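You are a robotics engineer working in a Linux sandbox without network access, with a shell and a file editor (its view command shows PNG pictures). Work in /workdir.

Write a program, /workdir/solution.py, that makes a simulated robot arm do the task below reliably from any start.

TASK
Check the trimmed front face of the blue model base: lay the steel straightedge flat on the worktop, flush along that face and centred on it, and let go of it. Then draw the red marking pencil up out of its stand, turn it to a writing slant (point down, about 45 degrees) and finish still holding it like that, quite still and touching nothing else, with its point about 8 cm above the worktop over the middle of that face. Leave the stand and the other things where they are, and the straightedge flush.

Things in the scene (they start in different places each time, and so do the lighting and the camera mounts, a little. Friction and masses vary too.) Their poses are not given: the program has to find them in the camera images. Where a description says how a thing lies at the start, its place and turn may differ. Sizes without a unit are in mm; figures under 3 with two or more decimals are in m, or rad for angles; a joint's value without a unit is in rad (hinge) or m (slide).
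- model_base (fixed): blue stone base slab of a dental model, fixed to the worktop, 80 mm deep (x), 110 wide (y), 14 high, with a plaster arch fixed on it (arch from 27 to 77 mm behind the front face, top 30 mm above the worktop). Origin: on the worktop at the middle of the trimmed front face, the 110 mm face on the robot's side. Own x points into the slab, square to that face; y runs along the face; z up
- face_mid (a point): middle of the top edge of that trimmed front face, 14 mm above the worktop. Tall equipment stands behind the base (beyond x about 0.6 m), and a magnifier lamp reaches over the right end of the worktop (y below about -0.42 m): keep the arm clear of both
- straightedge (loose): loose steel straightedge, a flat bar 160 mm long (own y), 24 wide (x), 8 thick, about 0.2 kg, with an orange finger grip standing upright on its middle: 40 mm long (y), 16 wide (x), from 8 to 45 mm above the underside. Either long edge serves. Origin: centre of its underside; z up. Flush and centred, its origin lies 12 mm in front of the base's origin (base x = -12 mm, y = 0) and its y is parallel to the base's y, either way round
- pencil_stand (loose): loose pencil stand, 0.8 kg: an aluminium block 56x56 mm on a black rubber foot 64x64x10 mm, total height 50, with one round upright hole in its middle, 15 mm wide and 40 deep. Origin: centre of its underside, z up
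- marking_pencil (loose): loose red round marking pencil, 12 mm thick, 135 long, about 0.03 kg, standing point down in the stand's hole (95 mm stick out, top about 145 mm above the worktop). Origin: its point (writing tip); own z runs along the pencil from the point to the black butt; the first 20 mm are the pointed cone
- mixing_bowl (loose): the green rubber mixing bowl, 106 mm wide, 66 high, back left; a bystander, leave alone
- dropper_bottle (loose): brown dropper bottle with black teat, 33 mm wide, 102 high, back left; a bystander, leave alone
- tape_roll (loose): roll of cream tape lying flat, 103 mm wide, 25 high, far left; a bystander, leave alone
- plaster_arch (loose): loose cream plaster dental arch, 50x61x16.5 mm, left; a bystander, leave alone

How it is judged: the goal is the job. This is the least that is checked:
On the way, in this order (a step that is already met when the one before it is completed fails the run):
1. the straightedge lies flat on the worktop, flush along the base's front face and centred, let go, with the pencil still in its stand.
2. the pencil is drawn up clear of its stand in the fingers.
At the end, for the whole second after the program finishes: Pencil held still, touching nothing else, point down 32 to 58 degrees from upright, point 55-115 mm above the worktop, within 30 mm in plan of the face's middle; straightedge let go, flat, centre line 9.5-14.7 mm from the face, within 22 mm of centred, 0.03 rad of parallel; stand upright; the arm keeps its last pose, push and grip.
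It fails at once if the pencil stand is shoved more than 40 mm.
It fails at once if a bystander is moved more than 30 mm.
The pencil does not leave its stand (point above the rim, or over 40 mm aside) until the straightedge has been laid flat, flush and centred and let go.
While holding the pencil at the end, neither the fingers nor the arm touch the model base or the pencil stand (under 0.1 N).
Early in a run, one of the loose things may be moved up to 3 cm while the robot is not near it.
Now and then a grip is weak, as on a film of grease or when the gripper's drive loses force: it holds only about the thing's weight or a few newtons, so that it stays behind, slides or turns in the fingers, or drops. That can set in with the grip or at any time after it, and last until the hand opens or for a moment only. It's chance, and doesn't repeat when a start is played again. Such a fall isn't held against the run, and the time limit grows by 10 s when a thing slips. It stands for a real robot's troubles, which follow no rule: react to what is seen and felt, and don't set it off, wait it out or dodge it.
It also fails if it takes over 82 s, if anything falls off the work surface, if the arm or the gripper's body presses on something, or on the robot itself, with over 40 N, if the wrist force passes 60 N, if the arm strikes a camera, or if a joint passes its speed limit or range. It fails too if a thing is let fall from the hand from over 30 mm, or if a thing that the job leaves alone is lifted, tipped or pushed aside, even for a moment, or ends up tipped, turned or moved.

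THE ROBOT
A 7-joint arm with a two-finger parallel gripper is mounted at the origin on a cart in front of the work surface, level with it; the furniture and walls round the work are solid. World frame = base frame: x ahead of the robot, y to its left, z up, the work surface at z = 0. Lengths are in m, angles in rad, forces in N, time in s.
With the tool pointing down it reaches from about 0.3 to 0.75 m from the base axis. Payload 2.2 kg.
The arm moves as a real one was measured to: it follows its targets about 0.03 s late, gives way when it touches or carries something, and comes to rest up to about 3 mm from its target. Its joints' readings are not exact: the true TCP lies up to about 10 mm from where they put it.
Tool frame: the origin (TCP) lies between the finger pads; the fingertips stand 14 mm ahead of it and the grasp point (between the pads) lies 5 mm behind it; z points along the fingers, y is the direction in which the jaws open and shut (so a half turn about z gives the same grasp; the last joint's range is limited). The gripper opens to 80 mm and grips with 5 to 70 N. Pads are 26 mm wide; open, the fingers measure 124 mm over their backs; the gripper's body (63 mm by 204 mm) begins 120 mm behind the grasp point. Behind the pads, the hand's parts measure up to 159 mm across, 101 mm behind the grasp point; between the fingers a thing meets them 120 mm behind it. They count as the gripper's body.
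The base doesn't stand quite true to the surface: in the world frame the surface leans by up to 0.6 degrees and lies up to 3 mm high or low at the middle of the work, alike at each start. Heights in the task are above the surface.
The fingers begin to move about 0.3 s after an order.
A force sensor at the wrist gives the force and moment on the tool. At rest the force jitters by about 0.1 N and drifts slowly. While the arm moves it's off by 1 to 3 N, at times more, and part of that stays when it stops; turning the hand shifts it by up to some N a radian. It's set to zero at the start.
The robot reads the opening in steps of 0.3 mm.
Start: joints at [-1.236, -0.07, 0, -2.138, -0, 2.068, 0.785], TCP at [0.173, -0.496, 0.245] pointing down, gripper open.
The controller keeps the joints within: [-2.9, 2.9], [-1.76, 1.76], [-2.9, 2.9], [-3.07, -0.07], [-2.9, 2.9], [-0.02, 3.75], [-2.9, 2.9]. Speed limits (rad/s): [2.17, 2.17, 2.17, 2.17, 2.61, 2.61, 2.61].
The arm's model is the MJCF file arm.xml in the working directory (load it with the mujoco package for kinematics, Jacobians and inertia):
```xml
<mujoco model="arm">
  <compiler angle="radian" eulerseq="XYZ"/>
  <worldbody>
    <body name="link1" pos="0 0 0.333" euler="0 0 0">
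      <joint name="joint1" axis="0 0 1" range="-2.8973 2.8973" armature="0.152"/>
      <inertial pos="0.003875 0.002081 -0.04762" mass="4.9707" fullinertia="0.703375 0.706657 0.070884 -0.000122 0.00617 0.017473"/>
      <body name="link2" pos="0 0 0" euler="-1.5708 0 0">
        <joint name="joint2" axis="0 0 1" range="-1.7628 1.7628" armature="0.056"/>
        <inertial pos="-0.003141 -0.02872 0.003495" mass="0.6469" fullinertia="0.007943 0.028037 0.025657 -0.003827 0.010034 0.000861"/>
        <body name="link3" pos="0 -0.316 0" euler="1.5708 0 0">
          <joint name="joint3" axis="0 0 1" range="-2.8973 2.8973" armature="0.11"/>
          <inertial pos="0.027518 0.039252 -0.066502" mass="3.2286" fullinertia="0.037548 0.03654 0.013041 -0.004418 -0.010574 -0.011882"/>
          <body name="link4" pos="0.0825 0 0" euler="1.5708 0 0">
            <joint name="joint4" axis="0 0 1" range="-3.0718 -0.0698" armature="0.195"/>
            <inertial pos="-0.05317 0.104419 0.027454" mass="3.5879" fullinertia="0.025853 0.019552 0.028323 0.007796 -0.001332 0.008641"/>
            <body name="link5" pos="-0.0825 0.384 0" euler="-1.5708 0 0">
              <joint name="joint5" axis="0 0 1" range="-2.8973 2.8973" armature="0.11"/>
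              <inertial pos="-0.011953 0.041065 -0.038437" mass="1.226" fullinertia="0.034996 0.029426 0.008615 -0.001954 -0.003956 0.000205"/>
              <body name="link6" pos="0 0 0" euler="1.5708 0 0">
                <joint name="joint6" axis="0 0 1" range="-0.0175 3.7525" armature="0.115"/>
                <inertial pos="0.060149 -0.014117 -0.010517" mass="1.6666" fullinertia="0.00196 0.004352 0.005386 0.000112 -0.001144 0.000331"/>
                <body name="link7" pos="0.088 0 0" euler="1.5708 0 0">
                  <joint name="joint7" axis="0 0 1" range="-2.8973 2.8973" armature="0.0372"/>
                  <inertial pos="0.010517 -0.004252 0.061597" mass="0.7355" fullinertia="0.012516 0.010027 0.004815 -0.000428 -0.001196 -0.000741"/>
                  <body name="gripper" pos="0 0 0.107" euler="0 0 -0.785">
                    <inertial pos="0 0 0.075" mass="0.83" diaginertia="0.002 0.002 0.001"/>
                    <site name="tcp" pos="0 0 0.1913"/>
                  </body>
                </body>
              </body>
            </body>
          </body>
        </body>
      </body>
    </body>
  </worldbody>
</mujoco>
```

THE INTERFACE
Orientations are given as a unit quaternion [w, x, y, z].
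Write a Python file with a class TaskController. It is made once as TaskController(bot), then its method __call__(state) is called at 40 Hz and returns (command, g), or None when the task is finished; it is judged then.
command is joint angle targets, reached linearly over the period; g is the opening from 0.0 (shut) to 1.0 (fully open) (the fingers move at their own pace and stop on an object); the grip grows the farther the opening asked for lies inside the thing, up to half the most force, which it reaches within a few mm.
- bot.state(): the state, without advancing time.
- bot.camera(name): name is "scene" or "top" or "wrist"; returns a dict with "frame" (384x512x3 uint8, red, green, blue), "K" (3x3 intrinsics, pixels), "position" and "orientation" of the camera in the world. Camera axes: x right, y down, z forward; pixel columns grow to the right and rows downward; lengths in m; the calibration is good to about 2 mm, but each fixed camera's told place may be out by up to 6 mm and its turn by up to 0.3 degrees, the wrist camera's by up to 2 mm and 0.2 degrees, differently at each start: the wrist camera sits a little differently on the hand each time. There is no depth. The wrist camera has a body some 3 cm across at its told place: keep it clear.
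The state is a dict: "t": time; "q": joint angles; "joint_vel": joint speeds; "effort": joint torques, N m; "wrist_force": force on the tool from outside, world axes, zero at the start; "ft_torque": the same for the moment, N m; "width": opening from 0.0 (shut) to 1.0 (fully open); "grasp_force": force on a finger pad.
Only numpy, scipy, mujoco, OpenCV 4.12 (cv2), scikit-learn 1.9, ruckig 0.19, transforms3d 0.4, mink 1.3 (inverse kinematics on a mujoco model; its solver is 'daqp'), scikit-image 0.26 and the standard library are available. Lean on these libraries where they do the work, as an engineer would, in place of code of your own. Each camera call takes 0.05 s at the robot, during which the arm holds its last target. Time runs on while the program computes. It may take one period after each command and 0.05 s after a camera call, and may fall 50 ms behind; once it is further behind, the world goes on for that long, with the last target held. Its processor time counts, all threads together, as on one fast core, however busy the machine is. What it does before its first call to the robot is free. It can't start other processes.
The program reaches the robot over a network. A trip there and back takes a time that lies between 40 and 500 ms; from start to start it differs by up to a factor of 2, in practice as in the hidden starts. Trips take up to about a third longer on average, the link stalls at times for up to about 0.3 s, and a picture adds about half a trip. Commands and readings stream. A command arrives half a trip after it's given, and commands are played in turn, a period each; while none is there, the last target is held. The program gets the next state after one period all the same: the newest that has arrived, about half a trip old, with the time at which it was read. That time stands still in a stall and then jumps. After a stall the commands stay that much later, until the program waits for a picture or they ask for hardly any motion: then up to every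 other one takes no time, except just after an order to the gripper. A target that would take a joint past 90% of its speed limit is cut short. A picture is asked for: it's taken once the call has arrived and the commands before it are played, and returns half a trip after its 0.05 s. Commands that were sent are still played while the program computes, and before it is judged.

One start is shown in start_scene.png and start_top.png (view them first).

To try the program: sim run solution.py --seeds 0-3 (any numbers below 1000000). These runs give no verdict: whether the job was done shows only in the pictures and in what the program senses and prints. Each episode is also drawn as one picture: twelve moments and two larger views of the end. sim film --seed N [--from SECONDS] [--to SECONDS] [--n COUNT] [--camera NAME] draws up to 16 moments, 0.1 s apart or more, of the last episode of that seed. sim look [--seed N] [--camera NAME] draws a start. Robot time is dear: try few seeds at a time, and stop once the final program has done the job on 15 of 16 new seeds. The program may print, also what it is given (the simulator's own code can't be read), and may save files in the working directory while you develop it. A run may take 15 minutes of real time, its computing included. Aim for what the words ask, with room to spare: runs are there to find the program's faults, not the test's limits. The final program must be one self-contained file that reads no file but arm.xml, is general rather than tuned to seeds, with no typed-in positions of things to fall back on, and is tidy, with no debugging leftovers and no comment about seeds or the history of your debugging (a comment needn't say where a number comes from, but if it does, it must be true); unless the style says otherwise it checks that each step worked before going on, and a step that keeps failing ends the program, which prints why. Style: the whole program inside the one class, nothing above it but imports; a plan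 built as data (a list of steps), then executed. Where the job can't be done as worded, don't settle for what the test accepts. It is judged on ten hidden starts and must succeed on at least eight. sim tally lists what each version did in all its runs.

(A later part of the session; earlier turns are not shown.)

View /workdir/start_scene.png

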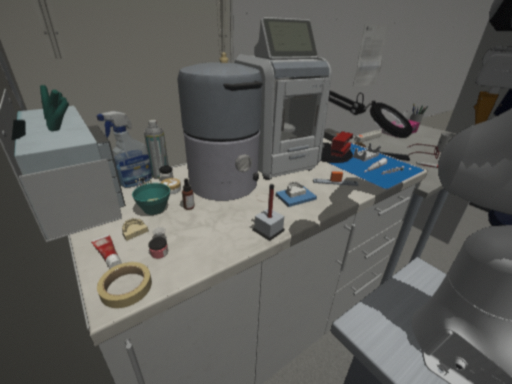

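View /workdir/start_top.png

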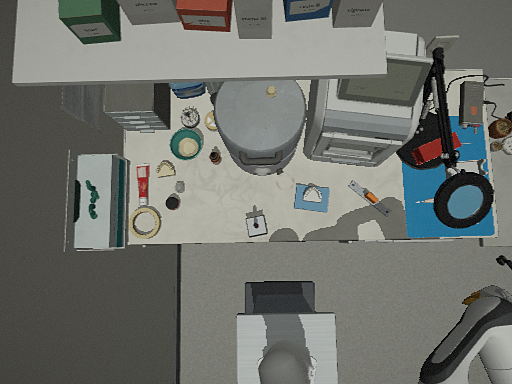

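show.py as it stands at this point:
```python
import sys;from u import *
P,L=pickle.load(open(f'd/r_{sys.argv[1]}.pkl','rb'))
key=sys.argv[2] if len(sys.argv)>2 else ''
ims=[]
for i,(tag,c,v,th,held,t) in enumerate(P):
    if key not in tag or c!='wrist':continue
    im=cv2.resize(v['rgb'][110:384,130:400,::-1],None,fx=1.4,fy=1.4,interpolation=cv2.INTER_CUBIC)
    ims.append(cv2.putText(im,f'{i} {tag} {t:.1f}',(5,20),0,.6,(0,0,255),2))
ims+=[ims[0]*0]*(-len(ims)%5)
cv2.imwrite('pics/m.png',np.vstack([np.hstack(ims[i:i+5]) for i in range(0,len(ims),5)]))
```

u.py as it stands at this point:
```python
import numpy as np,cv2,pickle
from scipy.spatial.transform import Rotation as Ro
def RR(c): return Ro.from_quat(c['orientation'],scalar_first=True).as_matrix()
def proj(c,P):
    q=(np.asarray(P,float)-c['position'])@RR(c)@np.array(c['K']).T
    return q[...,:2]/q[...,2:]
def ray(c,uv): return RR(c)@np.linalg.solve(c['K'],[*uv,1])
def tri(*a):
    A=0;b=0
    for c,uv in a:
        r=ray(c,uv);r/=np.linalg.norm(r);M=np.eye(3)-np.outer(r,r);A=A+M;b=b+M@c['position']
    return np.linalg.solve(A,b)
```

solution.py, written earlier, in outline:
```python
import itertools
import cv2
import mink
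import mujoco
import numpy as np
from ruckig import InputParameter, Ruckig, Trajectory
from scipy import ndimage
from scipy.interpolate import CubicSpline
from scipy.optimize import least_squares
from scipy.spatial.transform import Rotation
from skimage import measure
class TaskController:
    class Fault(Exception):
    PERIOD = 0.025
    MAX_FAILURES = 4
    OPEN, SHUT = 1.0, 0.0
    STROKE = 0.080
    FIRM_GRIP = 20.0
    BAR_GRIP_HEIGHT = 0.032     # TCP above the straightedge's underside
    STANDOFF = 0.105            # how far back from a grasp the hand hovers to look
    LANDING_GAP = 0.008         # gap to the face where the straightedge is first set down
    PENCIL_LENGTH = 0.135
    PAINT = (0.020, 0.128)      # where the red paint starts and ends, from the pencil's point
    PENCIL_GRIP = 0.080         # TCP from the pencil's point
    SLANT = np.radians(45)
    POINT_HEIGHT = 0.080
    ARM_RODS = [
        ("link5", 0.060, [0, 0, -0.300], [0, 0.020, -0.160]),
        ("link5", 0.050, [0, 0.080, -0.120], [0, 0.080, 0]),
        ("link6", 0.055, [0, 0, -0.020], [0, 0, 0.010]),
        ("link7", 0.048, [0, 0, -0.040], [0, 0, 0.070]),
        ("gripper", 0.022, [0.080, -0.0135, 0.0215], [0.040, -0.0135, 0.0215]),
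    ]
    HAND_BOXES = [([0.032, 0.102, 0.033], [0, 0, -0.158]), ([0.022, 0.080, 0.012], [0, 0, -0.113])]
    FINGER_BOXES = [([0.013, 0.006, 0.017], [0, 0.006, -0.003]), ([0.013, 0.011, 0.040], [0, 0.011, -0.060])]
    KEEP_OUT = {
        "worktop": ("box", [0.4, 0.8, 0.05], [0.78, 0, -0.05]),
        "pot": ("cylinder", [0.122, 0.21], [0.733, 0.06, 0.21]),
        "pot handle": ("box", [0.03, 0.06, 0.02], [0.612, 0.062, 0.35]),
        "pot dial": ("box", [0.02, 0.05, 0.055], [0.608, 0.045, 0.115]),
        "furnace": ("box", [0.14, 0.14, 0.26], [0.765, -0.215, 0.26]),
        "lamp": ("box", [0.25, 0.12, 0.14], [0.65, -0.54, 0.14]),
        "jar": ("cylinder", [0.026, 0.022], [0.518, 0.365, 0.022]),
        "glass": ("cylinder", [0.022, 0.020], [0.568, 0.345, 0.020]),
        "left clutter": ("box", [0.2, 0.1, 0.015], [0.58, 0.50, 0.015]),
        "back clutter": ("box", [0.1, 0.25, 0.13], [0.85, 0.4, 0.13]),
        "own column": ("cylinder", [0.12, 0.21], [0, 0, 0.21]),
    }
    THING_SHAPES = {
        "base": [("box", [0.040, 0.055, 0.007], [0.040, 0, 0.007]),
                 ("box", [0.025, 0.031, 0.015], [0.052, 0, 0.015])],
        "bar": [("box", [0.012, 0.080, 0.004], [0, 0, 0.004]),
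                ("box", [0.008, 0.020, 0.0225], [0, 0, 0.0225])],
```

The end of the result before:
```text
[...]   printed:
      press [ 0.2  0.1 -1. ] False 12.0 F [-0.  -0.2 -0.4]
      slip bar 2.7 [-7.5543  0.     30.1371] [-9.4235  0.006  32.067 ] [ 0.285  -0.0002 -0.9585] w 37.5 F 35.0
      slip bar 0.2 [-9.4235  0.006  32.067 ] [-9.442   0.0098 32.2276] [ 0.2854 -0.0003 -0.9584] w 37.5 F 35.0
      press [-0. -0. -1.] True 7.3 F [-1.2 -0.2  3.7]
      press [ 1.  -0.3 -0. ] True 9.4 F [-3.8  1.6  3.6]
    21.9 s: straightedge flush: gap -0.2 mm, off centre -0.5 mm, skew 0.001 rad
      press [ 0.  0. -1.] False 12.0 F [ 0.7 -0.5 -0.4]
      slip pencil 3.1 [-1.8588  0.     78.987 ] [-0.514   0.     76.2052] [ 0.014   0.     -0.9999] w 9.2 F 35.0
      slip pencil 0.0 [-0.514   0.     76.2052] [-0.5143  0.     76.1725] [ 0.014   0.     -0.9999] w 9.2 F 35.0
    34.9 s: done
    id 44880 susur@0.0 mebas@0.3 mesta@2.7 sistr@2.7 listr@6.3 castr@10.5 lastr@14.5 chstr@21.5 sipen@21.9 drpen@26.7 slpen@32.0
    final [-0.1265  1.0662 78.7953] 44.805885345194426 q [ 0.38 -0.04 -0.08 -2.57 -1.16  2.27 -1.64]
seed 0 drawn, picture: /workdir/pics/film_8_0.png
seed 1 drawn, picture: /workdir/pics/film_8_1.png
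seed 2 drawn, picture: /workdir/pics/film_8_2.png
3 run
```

View /workdir/pics/film_8_0.png

```bash
cd /workdir; python show.py 8389 str; python -c "
from u import *
np.set_printoptions(precision=2,suppress=True)
P,L=pickle.load(open('d/r_15487.pkl','rb'))
from solution import TaskController as TC
c=TC(None)
for t,s,q in L[::4]:
  if 14.5<s['t']<21.5: print('%.2f %.1f %.1f'%(s['t'],s['width']*80,s['grasp_force']),s['wrist_force'],c.tool(s['q'])[:3,3]*1e3,c.tool(q)[:3,3]*1e3)
"
```

View /workdir/pics/m.png

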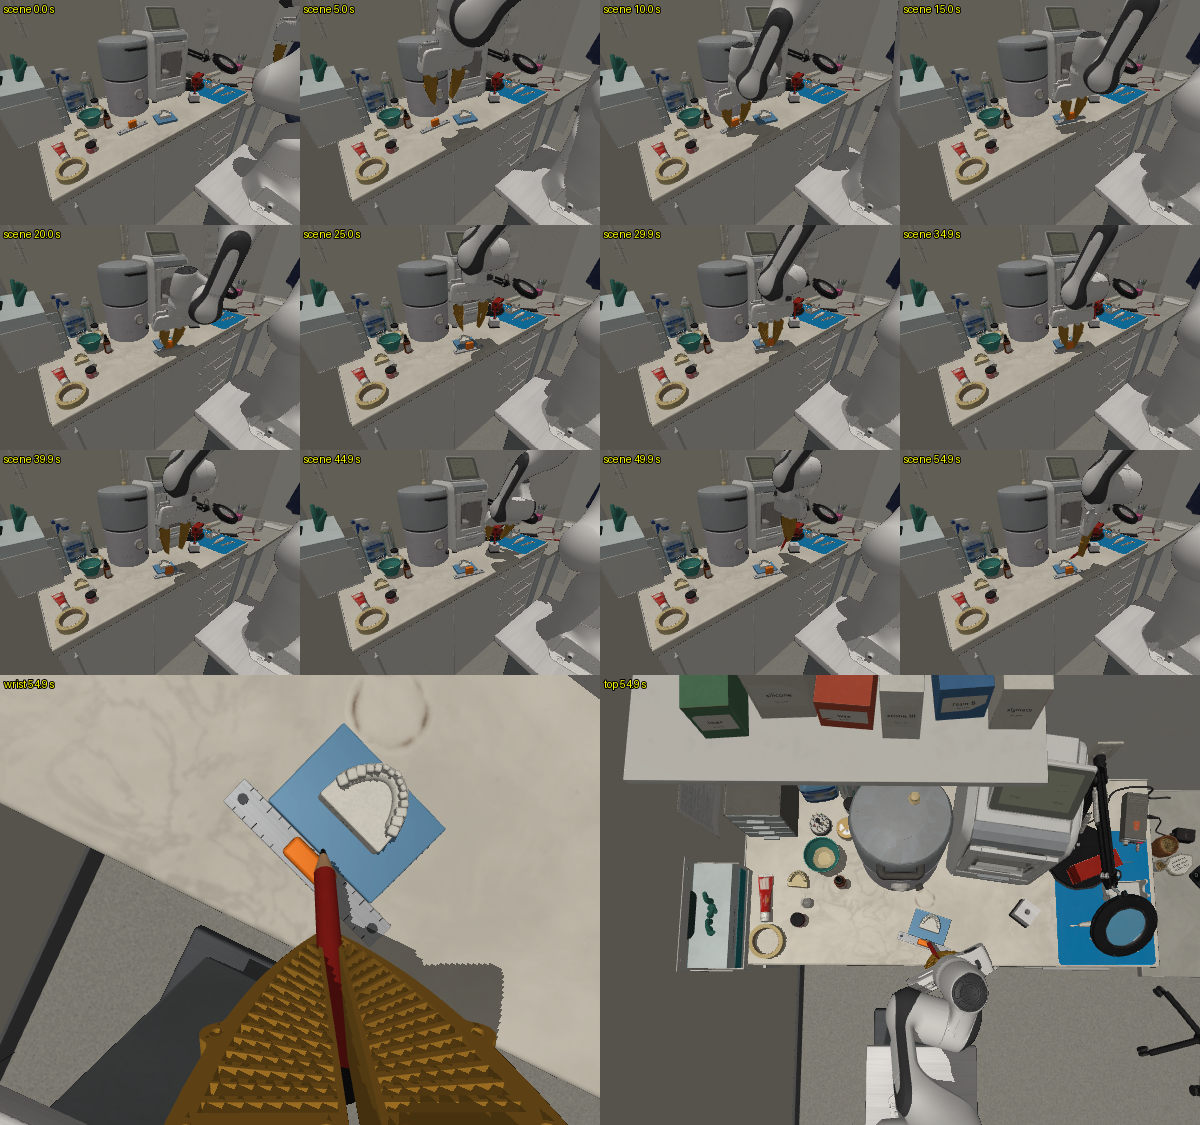

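```text
14.72 37.2 35.0 [-0.44 -0.16 -1.47] [437.23  -9.06  65.77] [437.85  -9.05  67.05]
14.81 37.2 35.0 [-0.36 -0.03 -1.47] [437.24  -9.05  65.78] [437.86  -9.03  64.65]
14.92 37.2 35.0 [-0.31 -0.29 -1.59] [437.18  -9.04  65.74] [437.85  -9.05  59.9 ]
15.02 37.2 35.0 [-0.68 -0.47 -1.19] [436.58  -9.2   64.65] [437.85  -9.07  53.67]
15.12 37.2 35.0 [-0.68  0.26 -0.63] [435.42  -9.13  59.62] [437.86  -9.05  47.55]
15.21 37.2 35.0 [-0.95 -0.23 -1.34] [434.81  -8.95  52.59] [437.86  -9.03  43.08]
15.31 37.2 35.0 [-1.05 -0.05 -2.31] [435.35  -9.19  45.79] [437.85  -9.05  40.96]
15.43 37.2 35.0 [ 0.01 -0.03 -1.74] [435.98  -9.62  40.8 ] [437.85  -9.06  40.58]
15.52 37.2 35.0 [-0.88 -0.23 -1.82] [436.18  -9.71  39.36] [437.85  -9.06  40.58]
15.62 37.2 35.0 [ 0.01 -0.1  -1.17] [436.44  -9.49  39.43] [437.85  -9.06  40.58]
15.72 37.2 35.0 [-0.36 -0.17 -1.5 ] [436.52  -9.32  39.48] [437.85  -9.06  40.58]
15.82 37.2 35.0 [-0.34 -0.04 -1.48] [436.52  -9.3   39.48] [437.85  -9.06  39.39]
15.92 37.2 35.0 [-0.17 -0.19 -1.65] [436.52  -9.29  39.48] [437.85  -9.06  38.21]
16.01 37.2 35.0 [-0.59  0.13 -0.98] [436.18  -9.04  39.1 ] [437.85  -9.06  37.02]
16.12 37.2 35.0 [-0.28  0.13 -1.74] [435.85  -8.72  37.44] [437.85  -9.06  35.84]
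16.21 37.2 35.0 [-0.31 -0.35 -1.77] [436.07  -8.78  36.25] [437.85  -9.06  34.65]
16.32 37.2 35.0 [-0.43 -0.01 -1.43] [436.17  -8.95  35.  ] [437.85  -9.06  33.47]
16.40 37.2 35.0 [-0.99 -0.3  -1.29] [436.09  -8.95  34.1 ] [437.85  -9.06  32.28]
16.49 37.2 35.0 [-0.98 -0.11  0.71] [436.24  -8.97  33.21] [437.85  -9.06  31.1 ]
16.62 37.2 35.0 [-0.77 -0.19  1.55] [436.94  -9.25  33.11] [437.85  -9.06  29.91]
16.72 37.2 35.0 [-0.61  0.35  2.63] [437.33  -9.43  32.8 ] [437.85  -9.06  28.72]
16.82 37.2 35.0 [-1.6   0.26  5.25] [437.65  -9.54  32.2 ] [437.85  -9.06  28.47]
16.91 37.2 35.0 [-1.11  0.    5.19] [437.8   -9.63  31.43] [437.85  -9.06  28.96]
17.02 37.2 35.0 [-1.59  0.    5.25] [438.03  -9.71  30.19] [437.85  -9.06  30.13]
17.09 37.2 35.0 [-1.61 -0.16  4.91] [438.06  -9.7   30.07] [437.85  -9.06  31.46]
17.23 37.2 35.0 [-0.98 -0.03  1.63] [438.33  -9.73  30.15] [437.85  -9.06  32.35]
17.29 37.2 35.0 [-0.56 -0.58  0.11] [438.45  -9.68  30.21] [437.85  -9.06  32.57]
17.42 37.2 35.0 [-0.58 -0.19 -2.06] [437.9   -9.09  30.47] [437.85  -9.06  32.57]
17.52 37.2 35.0 [-0.52 -0.   -1.77] [437.63  -8.79  31.02] [437.85  -9.06  32.57]
17.62 37.2 35.0 [-0.56 -0.28 -1.81] [437.62  -8.88  31.13] [437.85  -9.06  32.57]
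17.72 37.2 35.0 [-0.71 -0.12 -1.9 ] [437.6   -8.89  31.13] [438.69  -9.35  32.57]
17.82 37.2 35.0 [-0.7  -0.39 -1.74] [437.61  -8.9   31.13] [439.8   -9.74  32.57]
17.91 37.2 35.0 [-0.7  -0.09 -1.99] [437.69  -8.99  31.16] [440.92 -10.13  32.57]
18.01 37.2 35.0 [-0.82  0.03 -1.75] [438.47  -9.44  31.55] [442.03 -10.52  32.57]
18.10 37.2 35.0 [-0.63 -0.23 -1.43] [439.64 -10.09  32.15] [443.14 -10.91  32.57]
18.22 37.2 35.0 [-0.71 -0.43 -1.63] [440.82 -10.59  32.31] [444.26 -11.3   32.57]
18.31 37.2 35.0 [-0.41 -0.24 -1.45] [441.77 -10.82  32.07] [445.37 -11.69  32.57]
18.38 37.2 35.0 [-0.33  0.03 -1.15] [442.57 -11.11  32.02] [446.49 -12.08  32.57]
18.52 37.2 35.0 [-0.26 -0.31 -1.28] [444.22 -11.74  32.12] [447.6  -12.47  32.57]
18.59 37.2 35.0 [-0.65  0.03 -1.14] [444.43 -11.77  32.06] [448.72 -12.86  32.57]
18.71 37.2 35.0 [-0.48  0.2  -1.39] [445.31 -12.06  32.11] [449.83 -13.24  32.57]
18.82 37.2 35.0 [-1.01  0.81 -1.05] [446.82 -12.67  32.17] [450.94 -13.63  32.57]
18.92 37.2 35.0 [-1.65  0.39 -1.32] [447.08 -12.77  31.61] [452.06 -14.02  32.57]
19.01 37.2 35.0 [-2.89  0.48 -1.28] [447.29 -12.8   31.29] [453.17 -14.41  32.57]
19.12 37.2 35.0 [-2.98  0.66 -0.59] [448.26 -13.1   31.34] [454.29 -14.8   32.57]
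19.22 37.2 35.0 [-3.79  1.01  1.02] [449.66 -13.62  31.53] [454.84 -15.    32.57]
19.32 37.2 35.0 [-3.58  0.72  0.42] [450.88 -14.04  31.85] [454.84 -15.    32.57]
19.42 37.2 35.0 [-3.44  0.74  0.85] [451.97 -14.41  32.03] [454.84 -15.    32.57]
19.52 37.2 35.0 [-3.47  0.77  1.43] [452.48 -14.57  32.07] [454.84 -15.    32.57]
19.62 37.2 35.0 [-3.43  0.75  1.47] [452.47 -14.57  32.07] [454.84 -15.    32.57]
19.72 37.2 35.0 [-3.53  0.76  1.59] [452.47 -14.59  32.07] [454.84 -15.    32.57]
19.82 37.2 35.0 [-3.49  0.7   1.5 ] [452.46 -14.58  32.06] [454.84 -15.    32.57]
19.92 37.2 35.0 [-3.44  0.71  1.41] [452.48 -14.58  32.07] [454.84 -15.    32.57]
20.02 37.2 35.0 [-3.52  0.79  1.46] [452.47 -14.57  32.06] [454.84 -15.    32.57]
20.12 37.2 35.0 [-3.58  0.76  1.5 ] [452.47 -14.57  32.07] [454.84 -15.    32.57]
20.22 37.2 35.0 [-3.48  0.74  1.49] [452.47 -14.58  32.07] [454.84 -15.    32.57]
20.32 37.2 35.0 [-3.41  0.7   1.53] [452.47 -14.58  32.07] [454.84 -15.    32.57]
20.43 37.2 35.0 [-3.45  0.64  1.27] [452.48 -14.59  32.08] [454.84 -15.    32.57]
20.51 37.2 35.0 [-3.38  0.8   1.39] [452.48 -14.57  32.07] [454.84 -15.    32.57]
20.62 37.2 35.0 [-3.42  0.79  1.38] [452.48 -14.58  32.07] [454.84 -15.    32.57]
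20.72 37.2 35.0 [-3.45  0.76  1.49] [452.48 -14.58  32.07] [454.84 -15.    32.57]
20.82 37.2 35.0 [-3.34  0.76  1.42] [452.46 -14.58  32.06] [454.84 -15.    32.57]
20.92 37.2 35.0 [-3.56  0.88  1.41] [452.47 -14.58  32.07] [454.84 -15.    32.57]
21.02 37.2 35.0 [-3.53  0.82  1.49] [452.46 -14.58  32.07] [454.84 -15.    32.57]
21.10 37.2 35.0 [-3.5   0.83  1.51] [452.47 -14.58  32.06] [454.84 -15.    32.57]
21.21 42.6 0.0 [-0.46 -0.19  0.11] [453.09 -14.75  32.32] [454.84 -15.    32.57]
21.32 52.8 0.0 [-0.33  0.31 -0.14] [454.54 -15.19  32.98] [454.84 -15.    32.57]
21.41 59.7 0.0 [-0.6   0.59  0.1 ] [454.41 -15.17  32.74] [454.83 -14.99  32.62]
```

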